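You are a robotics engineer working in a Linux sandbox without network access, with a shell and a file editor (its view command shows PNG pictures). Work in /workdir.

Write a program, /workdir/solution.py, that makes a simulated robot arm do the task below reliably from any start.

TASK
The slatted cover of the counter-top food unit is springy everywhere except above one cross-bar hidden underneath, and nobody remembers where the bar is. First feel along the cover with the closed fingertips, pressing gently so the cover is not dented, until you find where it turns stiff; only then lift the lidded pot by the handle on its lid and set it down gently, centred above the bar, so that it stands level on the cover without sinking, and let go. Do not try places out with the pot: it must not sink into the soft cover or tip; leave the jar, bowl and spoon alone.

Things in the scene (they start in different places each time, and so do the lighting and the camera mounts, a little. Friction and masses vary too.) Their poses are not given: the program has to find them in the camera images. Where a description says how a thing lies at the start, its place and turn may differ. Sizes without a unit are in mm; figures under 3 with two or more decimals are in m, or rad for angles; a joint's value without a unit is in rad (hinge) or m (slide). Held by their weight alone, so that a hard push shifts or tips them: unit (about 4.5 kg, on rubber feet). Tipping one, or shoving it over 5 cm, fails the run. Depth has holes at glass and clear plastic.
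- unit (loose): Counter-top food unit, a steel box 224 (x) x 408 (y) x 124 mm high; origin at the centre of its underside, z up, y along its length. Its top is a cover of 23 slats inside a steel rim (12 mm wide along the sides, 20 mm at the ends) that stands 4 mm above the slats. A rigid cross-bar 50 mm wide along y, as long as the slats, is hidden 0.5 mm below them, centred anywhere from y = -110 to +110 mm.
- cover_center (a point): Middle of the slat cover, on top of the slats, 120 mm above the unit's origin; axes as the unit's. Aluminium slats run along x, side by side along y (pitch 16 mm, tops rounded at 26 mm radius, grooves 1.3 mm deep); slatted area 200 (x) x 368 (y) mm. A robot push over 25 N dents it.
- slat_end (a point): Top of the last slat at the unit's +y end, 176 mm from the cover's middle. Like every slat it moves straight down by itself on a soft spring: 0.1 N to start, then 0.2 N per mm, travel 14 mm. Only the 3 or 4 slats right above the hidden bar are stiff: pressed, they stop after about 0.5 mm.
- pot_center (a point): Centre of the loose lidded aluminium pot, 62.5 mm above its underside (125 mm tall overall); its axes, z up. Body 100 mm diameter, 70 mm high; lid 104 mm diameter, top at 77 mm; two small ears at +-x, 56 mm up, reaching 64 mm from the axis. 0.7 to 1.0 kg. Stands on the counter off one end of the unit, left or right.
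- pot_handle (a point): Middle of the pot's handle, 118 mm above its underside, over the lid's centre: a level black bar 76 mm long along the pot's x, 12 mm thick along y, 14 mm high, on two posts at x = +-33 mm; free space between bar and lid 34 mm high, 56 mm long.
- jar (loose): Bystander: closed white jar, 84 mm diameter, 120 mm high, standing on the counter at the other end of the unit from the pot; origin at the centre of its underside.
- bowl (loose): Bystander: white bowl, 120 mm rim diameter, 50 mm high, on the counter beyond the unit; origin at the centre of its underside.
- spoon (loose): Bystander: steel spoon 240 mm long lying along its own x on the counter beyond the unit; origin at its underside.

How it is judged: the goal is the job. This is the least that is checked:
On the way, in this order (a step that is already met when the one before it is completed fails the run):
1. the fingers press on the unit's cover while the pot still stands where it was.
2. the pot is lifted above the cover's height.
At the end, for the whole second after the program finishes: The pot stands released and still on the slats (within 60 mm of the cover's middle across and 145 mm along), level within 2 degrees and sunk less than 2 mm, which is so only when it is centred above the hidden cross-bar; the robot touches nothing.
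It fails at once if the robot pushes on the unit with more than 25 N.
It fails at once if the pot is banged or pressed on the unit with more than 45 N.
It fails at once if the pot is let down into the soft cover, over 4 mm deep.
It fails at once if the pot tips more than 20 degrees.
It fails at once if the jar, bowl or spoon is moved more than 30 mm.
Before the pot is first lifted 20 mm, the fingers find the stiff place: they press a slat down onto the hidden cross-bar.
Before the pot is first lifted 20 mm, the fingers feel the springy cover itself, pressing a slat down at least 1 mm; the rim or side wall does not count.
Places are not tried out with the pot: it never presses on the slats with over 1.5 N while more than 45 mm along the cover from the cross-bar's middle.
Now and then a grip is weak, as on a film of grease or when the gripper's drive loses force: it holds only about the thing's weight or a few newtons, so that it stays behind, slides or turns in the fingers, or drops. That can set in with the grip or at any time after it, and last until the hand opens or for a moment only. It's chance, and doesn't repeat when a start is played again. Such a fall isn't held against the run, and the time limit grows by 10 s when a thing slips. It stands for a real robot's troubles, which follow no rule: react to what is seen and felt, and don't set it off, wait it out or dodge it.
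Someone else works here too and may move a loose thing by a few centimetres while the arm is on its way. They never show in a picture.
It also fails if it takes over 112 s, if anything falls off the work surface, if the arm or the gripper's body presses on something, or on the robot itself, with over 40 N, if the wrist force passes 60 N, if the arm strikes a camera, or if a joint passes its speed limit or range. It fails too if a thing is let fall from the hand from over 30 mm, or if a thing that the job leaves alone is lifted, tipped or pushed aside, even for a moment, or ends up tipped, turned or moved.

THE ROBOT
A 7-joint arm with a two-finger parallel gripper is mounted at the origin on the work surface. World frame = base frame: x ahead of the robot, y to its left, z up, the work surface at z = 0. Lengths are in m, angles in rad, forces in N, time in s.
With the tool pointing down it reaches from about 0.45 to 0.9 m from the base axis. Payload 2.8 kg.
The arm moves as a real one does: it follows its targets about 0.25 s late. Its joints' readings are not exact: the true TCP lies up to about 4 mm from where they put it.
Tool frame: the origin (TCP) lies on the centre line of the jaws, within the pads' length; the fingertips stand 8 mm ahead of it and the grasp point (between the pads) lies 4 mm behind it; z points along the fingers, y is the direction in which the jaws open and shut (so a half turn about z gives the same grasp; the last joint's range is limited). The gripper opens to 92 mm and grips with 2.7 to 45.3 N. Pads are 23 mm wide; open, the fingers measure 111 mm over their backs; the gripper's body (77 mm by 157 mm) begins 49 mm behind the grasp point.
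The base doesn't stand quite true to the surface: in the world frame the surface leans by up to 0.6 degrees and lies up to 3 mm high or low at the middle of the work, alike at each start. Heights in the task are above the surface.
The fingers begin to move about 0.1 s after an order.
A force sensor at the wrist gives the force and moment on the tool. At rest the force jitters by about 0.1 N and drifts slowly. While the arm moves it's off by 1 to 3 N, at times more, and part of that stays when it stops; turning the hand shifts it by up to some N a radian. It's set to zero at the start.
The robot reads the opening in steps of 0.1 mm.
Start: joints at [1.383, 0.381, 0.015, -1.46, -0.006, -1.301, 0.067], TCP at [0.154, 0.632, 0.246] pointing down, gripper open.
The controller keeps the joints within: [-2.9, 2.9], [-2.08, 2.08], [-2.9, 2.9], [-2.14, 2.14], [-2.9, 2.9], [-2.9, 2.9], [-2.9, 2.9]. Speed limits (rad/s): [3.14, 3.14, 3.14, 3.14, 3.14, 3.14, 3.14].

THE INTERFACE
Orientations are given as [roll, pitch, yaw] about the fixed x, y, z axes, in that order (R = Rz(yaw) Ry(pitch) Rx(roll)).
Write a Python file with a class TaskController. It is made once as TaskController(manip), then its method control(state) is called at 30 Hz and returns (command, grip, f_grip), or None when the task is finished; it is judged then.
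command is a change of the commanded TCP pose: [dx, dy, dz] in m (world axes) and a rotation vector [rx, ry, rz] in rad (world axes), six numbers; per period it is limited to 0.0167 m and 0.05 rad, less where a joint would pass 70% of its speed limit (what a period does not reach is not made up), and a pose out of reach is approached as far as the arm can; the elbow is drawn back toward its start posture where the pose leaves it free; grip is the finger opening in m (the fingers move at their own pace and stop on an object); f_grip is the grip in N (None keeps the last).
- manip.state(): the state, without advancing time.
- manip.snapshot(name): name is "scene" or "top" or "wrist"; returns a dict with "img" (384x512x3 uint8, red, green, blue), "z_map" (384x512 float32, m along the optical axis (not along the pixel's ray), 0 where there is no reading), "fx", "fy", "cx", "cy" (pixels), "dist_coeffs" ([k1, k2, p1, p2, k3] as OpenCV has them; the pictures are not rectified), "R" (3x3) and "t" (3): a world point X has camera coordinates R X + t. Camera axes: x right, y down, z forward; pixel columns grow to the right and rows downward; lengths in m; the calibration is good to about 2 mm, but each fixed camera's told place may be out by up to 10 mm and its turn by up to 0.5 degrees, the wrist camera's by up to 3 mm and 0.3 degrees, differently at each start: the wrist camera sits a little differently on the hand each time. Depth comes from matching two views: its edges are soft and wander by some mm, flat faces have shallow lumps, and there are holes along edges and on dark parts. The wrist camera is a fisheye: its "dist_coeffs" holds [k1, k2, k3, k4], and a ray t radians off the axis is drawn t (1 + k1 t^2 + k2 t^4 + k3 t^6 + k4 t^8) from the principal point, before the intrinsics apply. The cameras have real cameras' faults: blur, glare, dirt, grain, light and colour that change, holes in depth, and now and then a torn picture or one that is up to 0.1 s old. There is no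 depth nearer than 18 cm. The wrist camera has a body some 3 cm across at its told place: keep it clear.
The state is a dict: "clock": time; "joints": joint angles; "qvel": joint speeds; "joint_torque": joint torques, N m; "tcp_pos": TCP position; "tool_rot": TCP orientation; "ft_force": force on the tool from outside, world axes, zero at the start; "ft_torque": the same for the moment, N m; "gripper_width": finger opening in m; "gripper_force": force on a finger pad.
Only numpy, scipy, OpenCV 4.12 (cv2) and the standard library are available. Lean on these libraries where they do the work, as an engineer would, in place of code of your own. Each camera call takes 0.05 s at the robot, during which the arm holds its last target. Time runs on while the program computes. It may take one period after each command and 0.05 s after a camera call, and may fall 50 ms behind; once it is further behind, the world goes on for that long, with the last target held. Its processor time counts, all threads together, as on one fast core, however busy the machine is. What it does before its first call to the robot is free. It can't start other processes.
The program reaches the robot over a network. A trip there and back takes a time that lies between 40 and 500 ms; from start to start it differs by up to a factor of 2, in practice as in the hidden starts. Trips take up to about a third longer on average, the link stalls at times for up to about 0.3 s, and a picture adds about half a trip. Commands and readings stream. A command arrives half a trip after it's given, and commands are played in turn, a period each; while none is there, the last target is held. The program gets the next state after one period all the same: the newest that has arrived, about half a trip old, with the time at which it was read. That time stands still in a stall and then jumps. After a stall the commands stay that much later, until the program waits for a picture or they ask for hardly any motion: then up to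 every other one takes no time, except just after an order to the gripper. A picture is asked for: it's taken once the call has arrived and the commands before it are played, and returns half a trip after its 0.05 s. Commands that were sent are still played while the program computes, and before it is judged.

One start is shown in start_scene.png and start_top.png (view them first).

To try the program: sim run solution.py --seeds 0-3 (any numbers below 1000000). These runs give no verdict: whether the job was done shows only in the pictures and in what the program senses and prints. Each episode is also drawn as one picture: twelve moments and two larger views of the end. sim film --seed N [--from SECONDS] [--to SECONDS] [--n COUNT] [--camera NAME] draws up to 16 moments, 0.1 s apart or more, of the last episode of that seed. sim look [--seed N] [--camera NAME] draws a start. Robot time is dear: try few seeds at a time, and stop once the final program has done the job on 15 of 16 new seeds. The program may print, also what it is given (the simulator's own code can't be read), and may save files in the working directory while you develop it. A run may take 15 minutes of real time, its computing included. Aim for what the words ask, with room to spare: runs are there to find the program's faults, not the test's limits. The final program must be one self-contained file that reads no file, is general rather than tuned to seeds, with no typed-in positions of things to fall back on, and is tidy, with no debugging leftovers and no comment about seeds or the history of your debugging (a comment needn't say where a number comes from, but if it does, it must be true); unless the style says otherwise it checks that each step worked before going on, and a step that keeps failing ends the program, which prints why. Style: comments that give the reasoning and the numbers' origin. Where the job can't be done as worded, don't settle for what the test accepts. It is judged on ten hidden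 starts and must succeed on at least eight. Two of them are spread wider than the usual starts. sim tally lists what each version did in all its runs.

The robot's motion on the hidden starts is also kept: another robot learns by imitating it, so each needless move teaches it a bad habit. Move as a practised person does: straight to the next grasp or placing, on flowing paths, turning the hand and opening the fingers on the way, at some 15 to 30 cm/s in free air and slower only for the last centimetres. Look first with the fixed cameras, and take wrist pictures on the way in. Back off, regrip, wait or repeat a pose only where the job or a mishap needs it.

View /workdir/start_scene.png

View /workdir/start_top.png

```bash
cd /workdir; ls -la; sim --help; sim run --help; sim look --help; sim film --help; nproc; python3 -V
```

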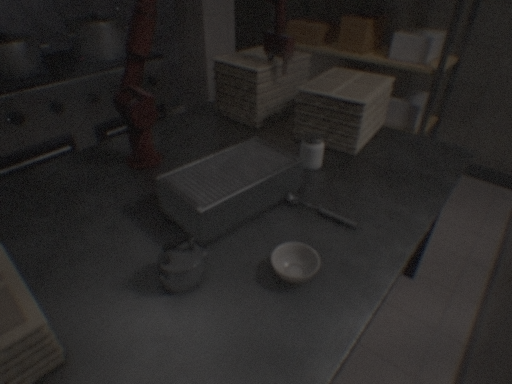

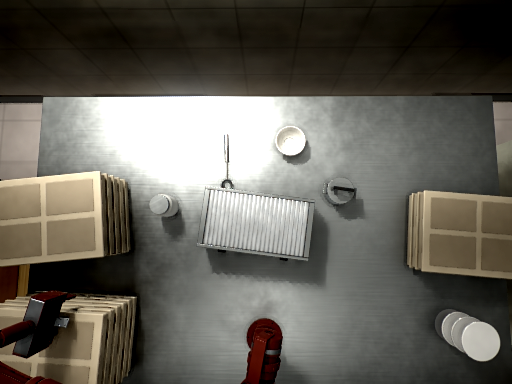

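```text
total 456
drwxr-xr-x  3 agent agent   4096 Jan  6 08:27 .
drwxr-xr-x 23 root  root    4096 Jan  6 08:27 ..
drwxr-xr-x  2 agent agent   4096 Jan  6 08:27 pics
-rw-r--r--  1 agent agent 264554 Jan  1  1970 start_scene.png
-rw-r--r--  1 agent agent 187616 Jan  1  1970 start_top.png
usage: sim [-h] {run,look,film,tally} ...

positional arguments:
  {run,look,film,tally}

options:
  -h, --help            show this help message and exit
usage: sim run [-h] [--seeds SEEDS] [--film] program

positional arguments:
  program

options:
  -h, --help     show this help message and exit
  --seeds SEEDS
  --film
usage: sim look [-h] [--seed SEED] [--camera CAMERA]

options:
  -h, --help       show this help message and exit
  --seed SEED
  --camera CAMERA
usage: sim film [-h] [--seed SEED] [--from START] [--to STOP] [--n N]
                [--camera CAMERA]

options:
  -h, --help       show this help message and exit
  --seed SEED
  --from START
  --to STOP
  --n N
  --camera CAMERA
4
Python 3.13.15
```

```bash
cd /workdir; mkdir -p dev data; cat > dev/grab.py <<'E'
import numpy as np, pickle, time, os, glob
class TaskController:
    def __init__(s, manip):
        s.m=manip
        d={}
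        st=manip.state(); print(st)
        for n in ("top","scene","wrist","top"):
            d[n if n not in d else n+"2"]=manip.snapshot(n); print(n, manip.state()['clock'])
        d['state']=st
        k=len(glob.glob('/workdir/data/g*.pkl'))
        pickle.dump(d,open('/workdir/data/g%02d.pkl'%k,'wb'))
        for n in ("top","scene","wrist"): print(n,{k:v for k,v in d[n].items() if k not in('img','z_map')})
    def control(s,state): return None
E
time sim run dev/grab.py --seeds 0-5; ls data pics
```

```text
seed 0: ran (2.72 s)
  peaks (forces smoothed over 0.04 s; joint_speed as a share of its limit): {'wrist_N': 0.01, 'joint_speed': 0.0}
  printed:
    {'clock': 0.0, 'joints': array([ 1.38218997,  0.38090191,  0.01772618, -1.45998082, -0.00307604,
           -1.29824079,  0.06813166]), 'qvel': array([-0.00112541, -0.00053612, -0.00086544,  0.00065249,  0.00016106,
            0.00146478,  0.00019971]), 'joint_torque': array([-2.83393329e-02, -2.52765794e+01, -1.01520580e+00,  1.19793978e+01,
           -5.45934586e-01, -5.93468781e-02,  2.48683883e-02]), 'tcp_pos': array([0.1524988 , 0.63266807, 0.24624159]), 'tool_rot': array([-3.13780400e+00, -2.27487473e-03,  1.33132598e+00]), 'ft_force': array([0., 0., 0.]), 'ft_torque': array([-0.00298828, -0.00193293, -0.00449484]), 'gripper_force': 0.0, 'gripper_width': 0.091612}
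    top 0.2417
    scene 0.6167
    wrist 0.9583
    top 1.325
    top {'fx': 305.52, 'fy': 305.52, 'cx': 260.46, 'cy': 193.34, 'dist_coeffs': array([0., 0., 0., 0., 0.]), 'R': array([[ 0.00819512, -0.9999253 , -0.00906827],
           [-0.99294465, -0.00706444, -0.1183681 ],
           [ 0.11829519,  0.00997434, -0.99292838]]), 't': array([-0.01073115,  0.56010632,  1.18718868])}
    scene {'fx': 343.84000000000003, 'fy': 343.68000000000006, 'cx': 256.3, 'cy': 191.82, 'dist_coeffs': array([-0.028 ,  0.0185,  0.    ,  0.    ,  0.    ]), 'R': array([[ 0.75561114,  0.65493346,  0.01067595],
           [ 0.38018268, -0.42523625, -0.82136183],
           [-0.53339754,  0.62468896, -0.57030761]]), 't': array([-0.40301362, -0.13230602,  1.37982365])}
    wrist {'fx': 212.11599999999999, 'fy': 212.38000000000002, 'cx': 252.66799999999998, 'cy': 190.9, 'dist_coeffs': array([-1.84e-02, -1.22e-03, -1.33e-03,  4.00e-05]), 'R': array([[ 0.97147316, -0.23709828, -0.0049304 ],
           [-0.22395232, -0.92405178,  0.30979616],
           [-0.07800808, -0.29985448, -0.95079021]]), 't': array([0.02195172, 0.57941804, 0.58987902])}
seed 1: ran (2.75 s)
  peaks (forces smoothed over 0.04 s; joint_speed as a share of its limit): {'wrist_N': 0.01, 'joint_speed': 0.0}
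  printed:
    {'clock': 0.0, 'joints': array([ 1.38220393,  0.38091471,  0.01770671, -1.45999472, -0.0030721 ,
           -1.29820386,  0.06810406]), 'qvel': array([-0.0009756 , -0.00015564,  0.00108916,  0.00153877,  0.00028966,
            0.00068714,  0.00049322]), 'joint_torque': array([-2.57819346e-02, -2.52575499e+01, -1.00605764e+00,  1.20020502e+01,
           -5.28983374e-01, -5.20382277e-02,  2.45704379e-02]), 'tcp_pos': array([0.1525007 , 0.63267166, 0.24622738]), 'tool_rot': array([-3.13780657e+00, -2.28528360e-03,  1.33134837e+00]), 'ft_force': array([0., 0., 0.]), 'ft_torque': array([ 0.00443556, -0.01014835,  0.00300249]), 'gripper_force': 0.0, 'gripper_width': 0.091612}
    top 0.25
    scene 0.6083
    wrist 0.9917
    top 1.3333
    top {'fx': 305.52, 'fy': 305.52, 'cx': 260.46, 'cy': 193.34, 'dist_coeffs': array([0., 0., 0., 0., 0.]), 'R': array([[ 0.01440852, -0.99978862,  0.01466663],
           [-0.99234876, -0.01609706, -0.12241247],
           [ 0.12262269, -0.01279063, -0.99237094]]), 't': array([-0.02011017,  0.55696028,  1.16430455])}
    scene {'fx': 343.84000000000003, 'fy': 343.68000000000006, 'cx': 256.3, 'cy': 191.82, 'dist_coeffs': array([-0.028 ,  0.0185,  0.    ,  0.    ,  0.    ]), 'R': array([[ 0.77514035,  0.63173538, -0.0082364 ],
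           [ 0.37390551, -0.46921315, -0.80002105],
           [-0.50926624,  0.61704897, -0.59991539]]), 't': array([-0.42953148, -0.15578827,  1.34605614])}
    wrist {'fx': 212.11599999999999, 'fy': 212.38000000000002, 'cx': 252.66799999999998, 'cy': 190.9, 'dist_coeffs': array([-1.84e-02, -1.22e-03, -1.33e-03,  4.00e-05]), 'R': array([[ 0.9714729 , -0.23709933, -0.00493047],
           [-0.22395336, -0.92405178,  0.30979541],
           [-0.07800829, -0.29985365, -0.95079046]]), 't': array([0.02195235, 0.57941949, 0.58987535])}
seed 2: ran (2.77 s)
  peaks (forces smoothed over 0.04 s; joint_speed as a share of its limit): {'wrist_N': 0.01, 'joint_speed': 0.0}
  printed:
    {'clock': 0.0, 'joints': array([ 1.38222272,  0.38091518,  0.01771569, -1.45998213, -0.00308728,
           -1.29819266,  0.06811337]), 'qvel': array([ 5.37716022e-04,  2.53115016e-04,  5.96986375e-04, -9.44000519e-05,
            1.63189041e-04,  1.64396052e-04,  1.76534230e-04]), 'joint_torque': array([-2.86826318e-02, -2.52750168e+01, -1.03449869e+00,  1.19791902e+01,
           -5.40721259e-01, -5.80553749e-02,  4.28500589e-03]), 'tcp_pos': array([0.15248942, 0.63268411, 0.2462332 ]), 'tool_rot': array([-3.13781624e+00, -2.30935324e-03,  1.33137015e+00]), 'ft_force': array([0., 0., 0.]), 'ft_torque': array([ 0.00111708,  0.00582788, -0.00317408]), 'gripper_force': 0.0, 'gripper_width': 0.091612}
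    top 0.25
    scene 0.6167
    wrist 1.0
    top 1.3667
    top {'fx': 305.52, 'fy': 305.52, 'cx': 260.46, 'cy': 193.34, 'dist_coeffs': array([0., 0., 0., 0., 0.]), 'R': array([[ 0.00175144, -0.99918624, -0.0402963 ],
           [-0.99304055,  0.00300746, -0.1177345 ],
           [ 0.11775988,  0.04022207, -0.99222719]]), 't': array([0.02197181, 0.553497  , 1.17241207])}
    scene {'fx': 343.84000000000003, 'fy': 343.68000000000006, 'cx': 256.3, 'cy': 191.82, 'dist_coeffs': array([-0.028 ,  0.0185,  0.    ,  0.    ,  0.    ]), 'R': array([[ 0.77110526,  0.6363708 ,  0.02070948],
           [ 0.37488223, -0.42748252, -0.82263115],
           [-0.5146455 ,  0.64209882, -0.56819812]]), 't': array([-0.43533989, -0.11127903,  1.33032823])}
    wrist {'fx': 212.11599999999999, 'fy': 212.38000000000002, 'cx': 252.66799999999998, 'cy': 190.9, 'dist_coeffs': array([-1.84e-02, -1.22e-03, -1.33e-03,  4.00e-05]), 'R': array([[ 0.9714729 , -0.23709933, -0.00493047],
           [-0.22395336, -0.92405178,  0.30979541],
           [-0.07800829, -0.29985365, -0.95079046]]), 't': array([0.02195635, 0.57942552, 0.58987074])}
seed 3: ran (2.79 s)
  peaks (forces smoothed over 0.04 s; joint_speed as a share of its limit): {'wrist_N': 0.01, 'joint_speed': 0.0}
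  printed:
    {'clock': 0.0, 'joints': array([ 1.38220918,  0.38091267,  0.01770175, -1.45998371, -0.0030533 ,
           -1.29821122,  0.06811777]), 'qvel': array([ 2.94599319e-06,  4.55310454e-04, -2.19148913e-04,  1.44133645e-04,
           -3.33156478e-04, -7.13863337e-04,  4.29327588e-05]), 'joint_torque': array([-9.36275776e-03, -2.52668906e+01, -1.02456361e+00,  1.19618115e+01,
           -5.41215990e-01, -4.70101919e-02,  2.85419701e-02]), 'tcp_pos': array([0.15249545, 0.63267451, 0.24623331]), 'tool_rot': array([-3.13778998e+00, -2.28975019e-03,  1.33133021e+00]), 'ft_force': array([0., 0., 0.]), 'ft_torque': array([-0.00295206, -0.00410389, -0.00627556]), 'gripper_force': 0.0, 'gripper_width': 0.091612}
    top 0.2583
    scene 0.6417
    wrist 1.0167
    top 1.3667
    top {'fx': 305.52, 'fy': 305.52, 'cx': 260.46, 'cy': 193.34, 'dist_coeffs': array([0., 0., 0., 0., 0.]), 'R': array([[ 0.01506162, -0.99982314, -0.01126206],
           [-0.99683698, -0.01413571, -0.07820624],
           [ 0.07803321,  0.01240435, -0.99687359]]), 't': array([-0.02282256,  0.53680688,  1.22349077])}
    scene {'fx': 343.84000000000003, 'fy': 343.68000000000006, 'cx': 256.3, 'cy': 191.82, 'dist_coeffs': array([-0.028 ,  0.0185,  0.    ,  0.    ,  0.    ]), 'R': array([[ 0.75790431,  0.65235987,  0.0027661 ],
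           [ 0.37596786, -0.43332222, -0.81907266],
           [-0.53313152,  0.62181866, -0.57368313]]), 't': array([-0.41357415, -0.12426157,  1.35088154])}
    wrist {'fx': 212.11599999999999, 'fy': 212.38000000000002, 'cx': 252.66799999999998, 'cy': 190.9, 'dist_coeffs': array([-1.84e-02, -1.22e-03, -1.33e-03,  4.00e-05]), 'R': array([[ 0.97147305, -0.23709872, -0.0049314 ],
           [-0.22395242, -0.92405167,  0.30979642],
           [-0.0780092 , -0.29985448, -0.95079012]]), 't': array([0.02195437, 0.57942016, 0.58987738])}
seed 4: ran (2.81 s)
  peaks (forces smoothed over 0.04 s; joint_speed as a share of its limit): {'wrist_N': 0.01, 'joint_speed': 0.0}
  printed:
    {'clock': 0.0, 'joints': array([ 1.38220722,  0.38091529,  0.01771175, -1.45997252, -0.00306918,
           -1.29821217,  0.06808747]), 'qvel': array([-3.97131148e-04, -5.66768251e-04, -4.87306087e-04,  8.94104864e-04,
            5.97669462e-05, -2.95730480e-04,  4.02764741e-05]), 'joint_torque': array([-2.18535754e-02, -2.52904175e+01, -1.03151760e+00,  1.19826800e+01,
           -5.49872733e-01, -3.30034625e-02, -3.24881253e-04]), 'tcp_pos': array([0.15249623, 0.63268004, 0.24623706]), 'tool_rot': array([-3.13780104e+00, -2.29833400e-03,  1.33137202e+00]), 'ft_force': array([0., 0., 0.]), 'ft_torque': array([ 0.01165633, -0.00837207,  0.01251757]), 'gripper_force': 0.0, 'gripper_width': 0.091612}
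    top 0.275
    scene 0.65
    wrist 1.025
    top 1.4
    top {'fx': 305.52, 'fy': 305.52, 'cx': 260.46, 'cy': 193.34, 'dist_coeffs': array([0., 0., 0., 0., 0.]), 'R': array([[-0.02982984, -0.9994759 , -0.01257424],
           [-0.9926184 ,  0.03109996, -0.11722413],
           [ 0.11755375,  0.00898465, -0.99302588]]), 't': array([0.00224485, 0.57140709, 1.18694703])}
    scene {'fx': 343.84000000000003, 'fy': 343.68000000000006, 'cx': 256.3, 'cy': 191.82, 'dist_coeffs': array([-0.028 ,  0.0185,  0.    ,  0.    ,  0.    ]), 'R': array([[ 0.72443938,  0.6891073 ,  0.01785256],
           [ 0.38613555, -0.38420762, -0.8386202 ],
           [-0.57104021,  0.61442301, -0.54442396]]), 't': array([-0.37406793, -0.10636658,  1.38585084])}
    wrist {'fx': 212.11599999999999, 'fy': 212.38000000000002, 'cx': 252.66799999999998, 'cy': 190.9, 'dist_coeffs': array([-1.84e-02, -1.22e-03, -1.33e-03,  4.00e-05]), 'R': array([[ 0.97147324, -0.23709791, -0.00493128],
           [-0.2239517 , -0.92405191,  0.30979624],
           [-0.0780088 , -0.29985439, -0.95079018]]), 't': array([0.02195122, 0.57941755, 0.58987485])}
seed 5: ran (2.23 s)
  peaks (forces smoothed over 0.04 s; joint_speed as a share of its limit): {'wrist_N': 0.01, 'joint_speed': 0.0}
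  printed:
    {'clock': 0.0, 'joints': array([ 1.38221024,  0.38090049,  0.01770812, -1.460005  , -0.00306653,
           -1.29822971,  0.06808324]), 'qvel': array([-0.00060342, -0.00101996,  0.00029457,  0.00063652,  0.00011843,
           -0.00138263, -0.00055371]), 'joint_torque': array([-1.39164304e-02, -2.52950394e+01, -1.01407678e+00,  1.19530523e+01,
           -5.53306646e-01, -6.27813134e-02,  3.26340280e-02]), 'tcp_pos': array([0.15249226, 0.63266108, 0.24623153]), 'tool_rot': array([-3.13780248e+00, -2.26311392e-03,  1.33137547e+00]), 'ft_force': array([0., 0., 0.]), 'ft_torque': array([-0.00098509,  0.00263679,  0.00422679]), 'gripper_force': 0.0, 'gripper_width': 0.091612}
    top 0.1583
    scene 0.4083
    wrist 0.625
    top 0.8667
    top {'fx': 305.52, 'fy': 305.52, 'cx': 260.46, 'cy': 193.34, 'dist_coeffs': array([0., 0., 0., 0., 0.]), 'R': array([[-0.00959125, -0.9999503 , -0.00272101],
           [-0.99393232,  0.00983163, -0.10955309],
           [ 0.1095744 ,  0.00165375, -0.99397722]]), 't': array([-0.01135784,  0.55123669,  1.20147971])}
    scene {'fx': 343.84000000000003, 'fy': 343.68000000000006, 'cx': 256.3, 'cy': 191.82, 'dist_coeffs': array([-0.028 ,  0.0185,  0.    ,  0.    ,  0.    ]), 'R': array([[ 0.75035865,  0.66102969,  0.00128663],
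           [ 0.37573   , -0.42490166, -0.82358093],
           [-0.54386475,  0.6184645 , -0.56719732]]), 't': array([-0.41315288, -0.12493211,  1.37524185])}
    wrist {'fx': 212.11599999999999, 'fy': 212.38000000000002, 'cx': 252.66799999999998, 'cy': 190.9, 'dist_coeffs': array([-1.84e-02, -1.22e-03, -1.33e-03,  4.00e-05]), 'R': array([[ 0.97147339, -0.23709733, -0.00493062],
           [-0.22395132, -0.9240519 ,  0.30979654],
           [-0.07800808, -0.29985487, -0.95079009]]), 't': array([0.02195623, 0.57942442, 0.5898733 ])}
6 run
data:
g00.pkl
g01.pkl
g02.pkl
g03.pkl
g04.pkl
g05.pkl

pics:

real	0m18.207s
user	0m0.030s
sys	0m0.004s
```

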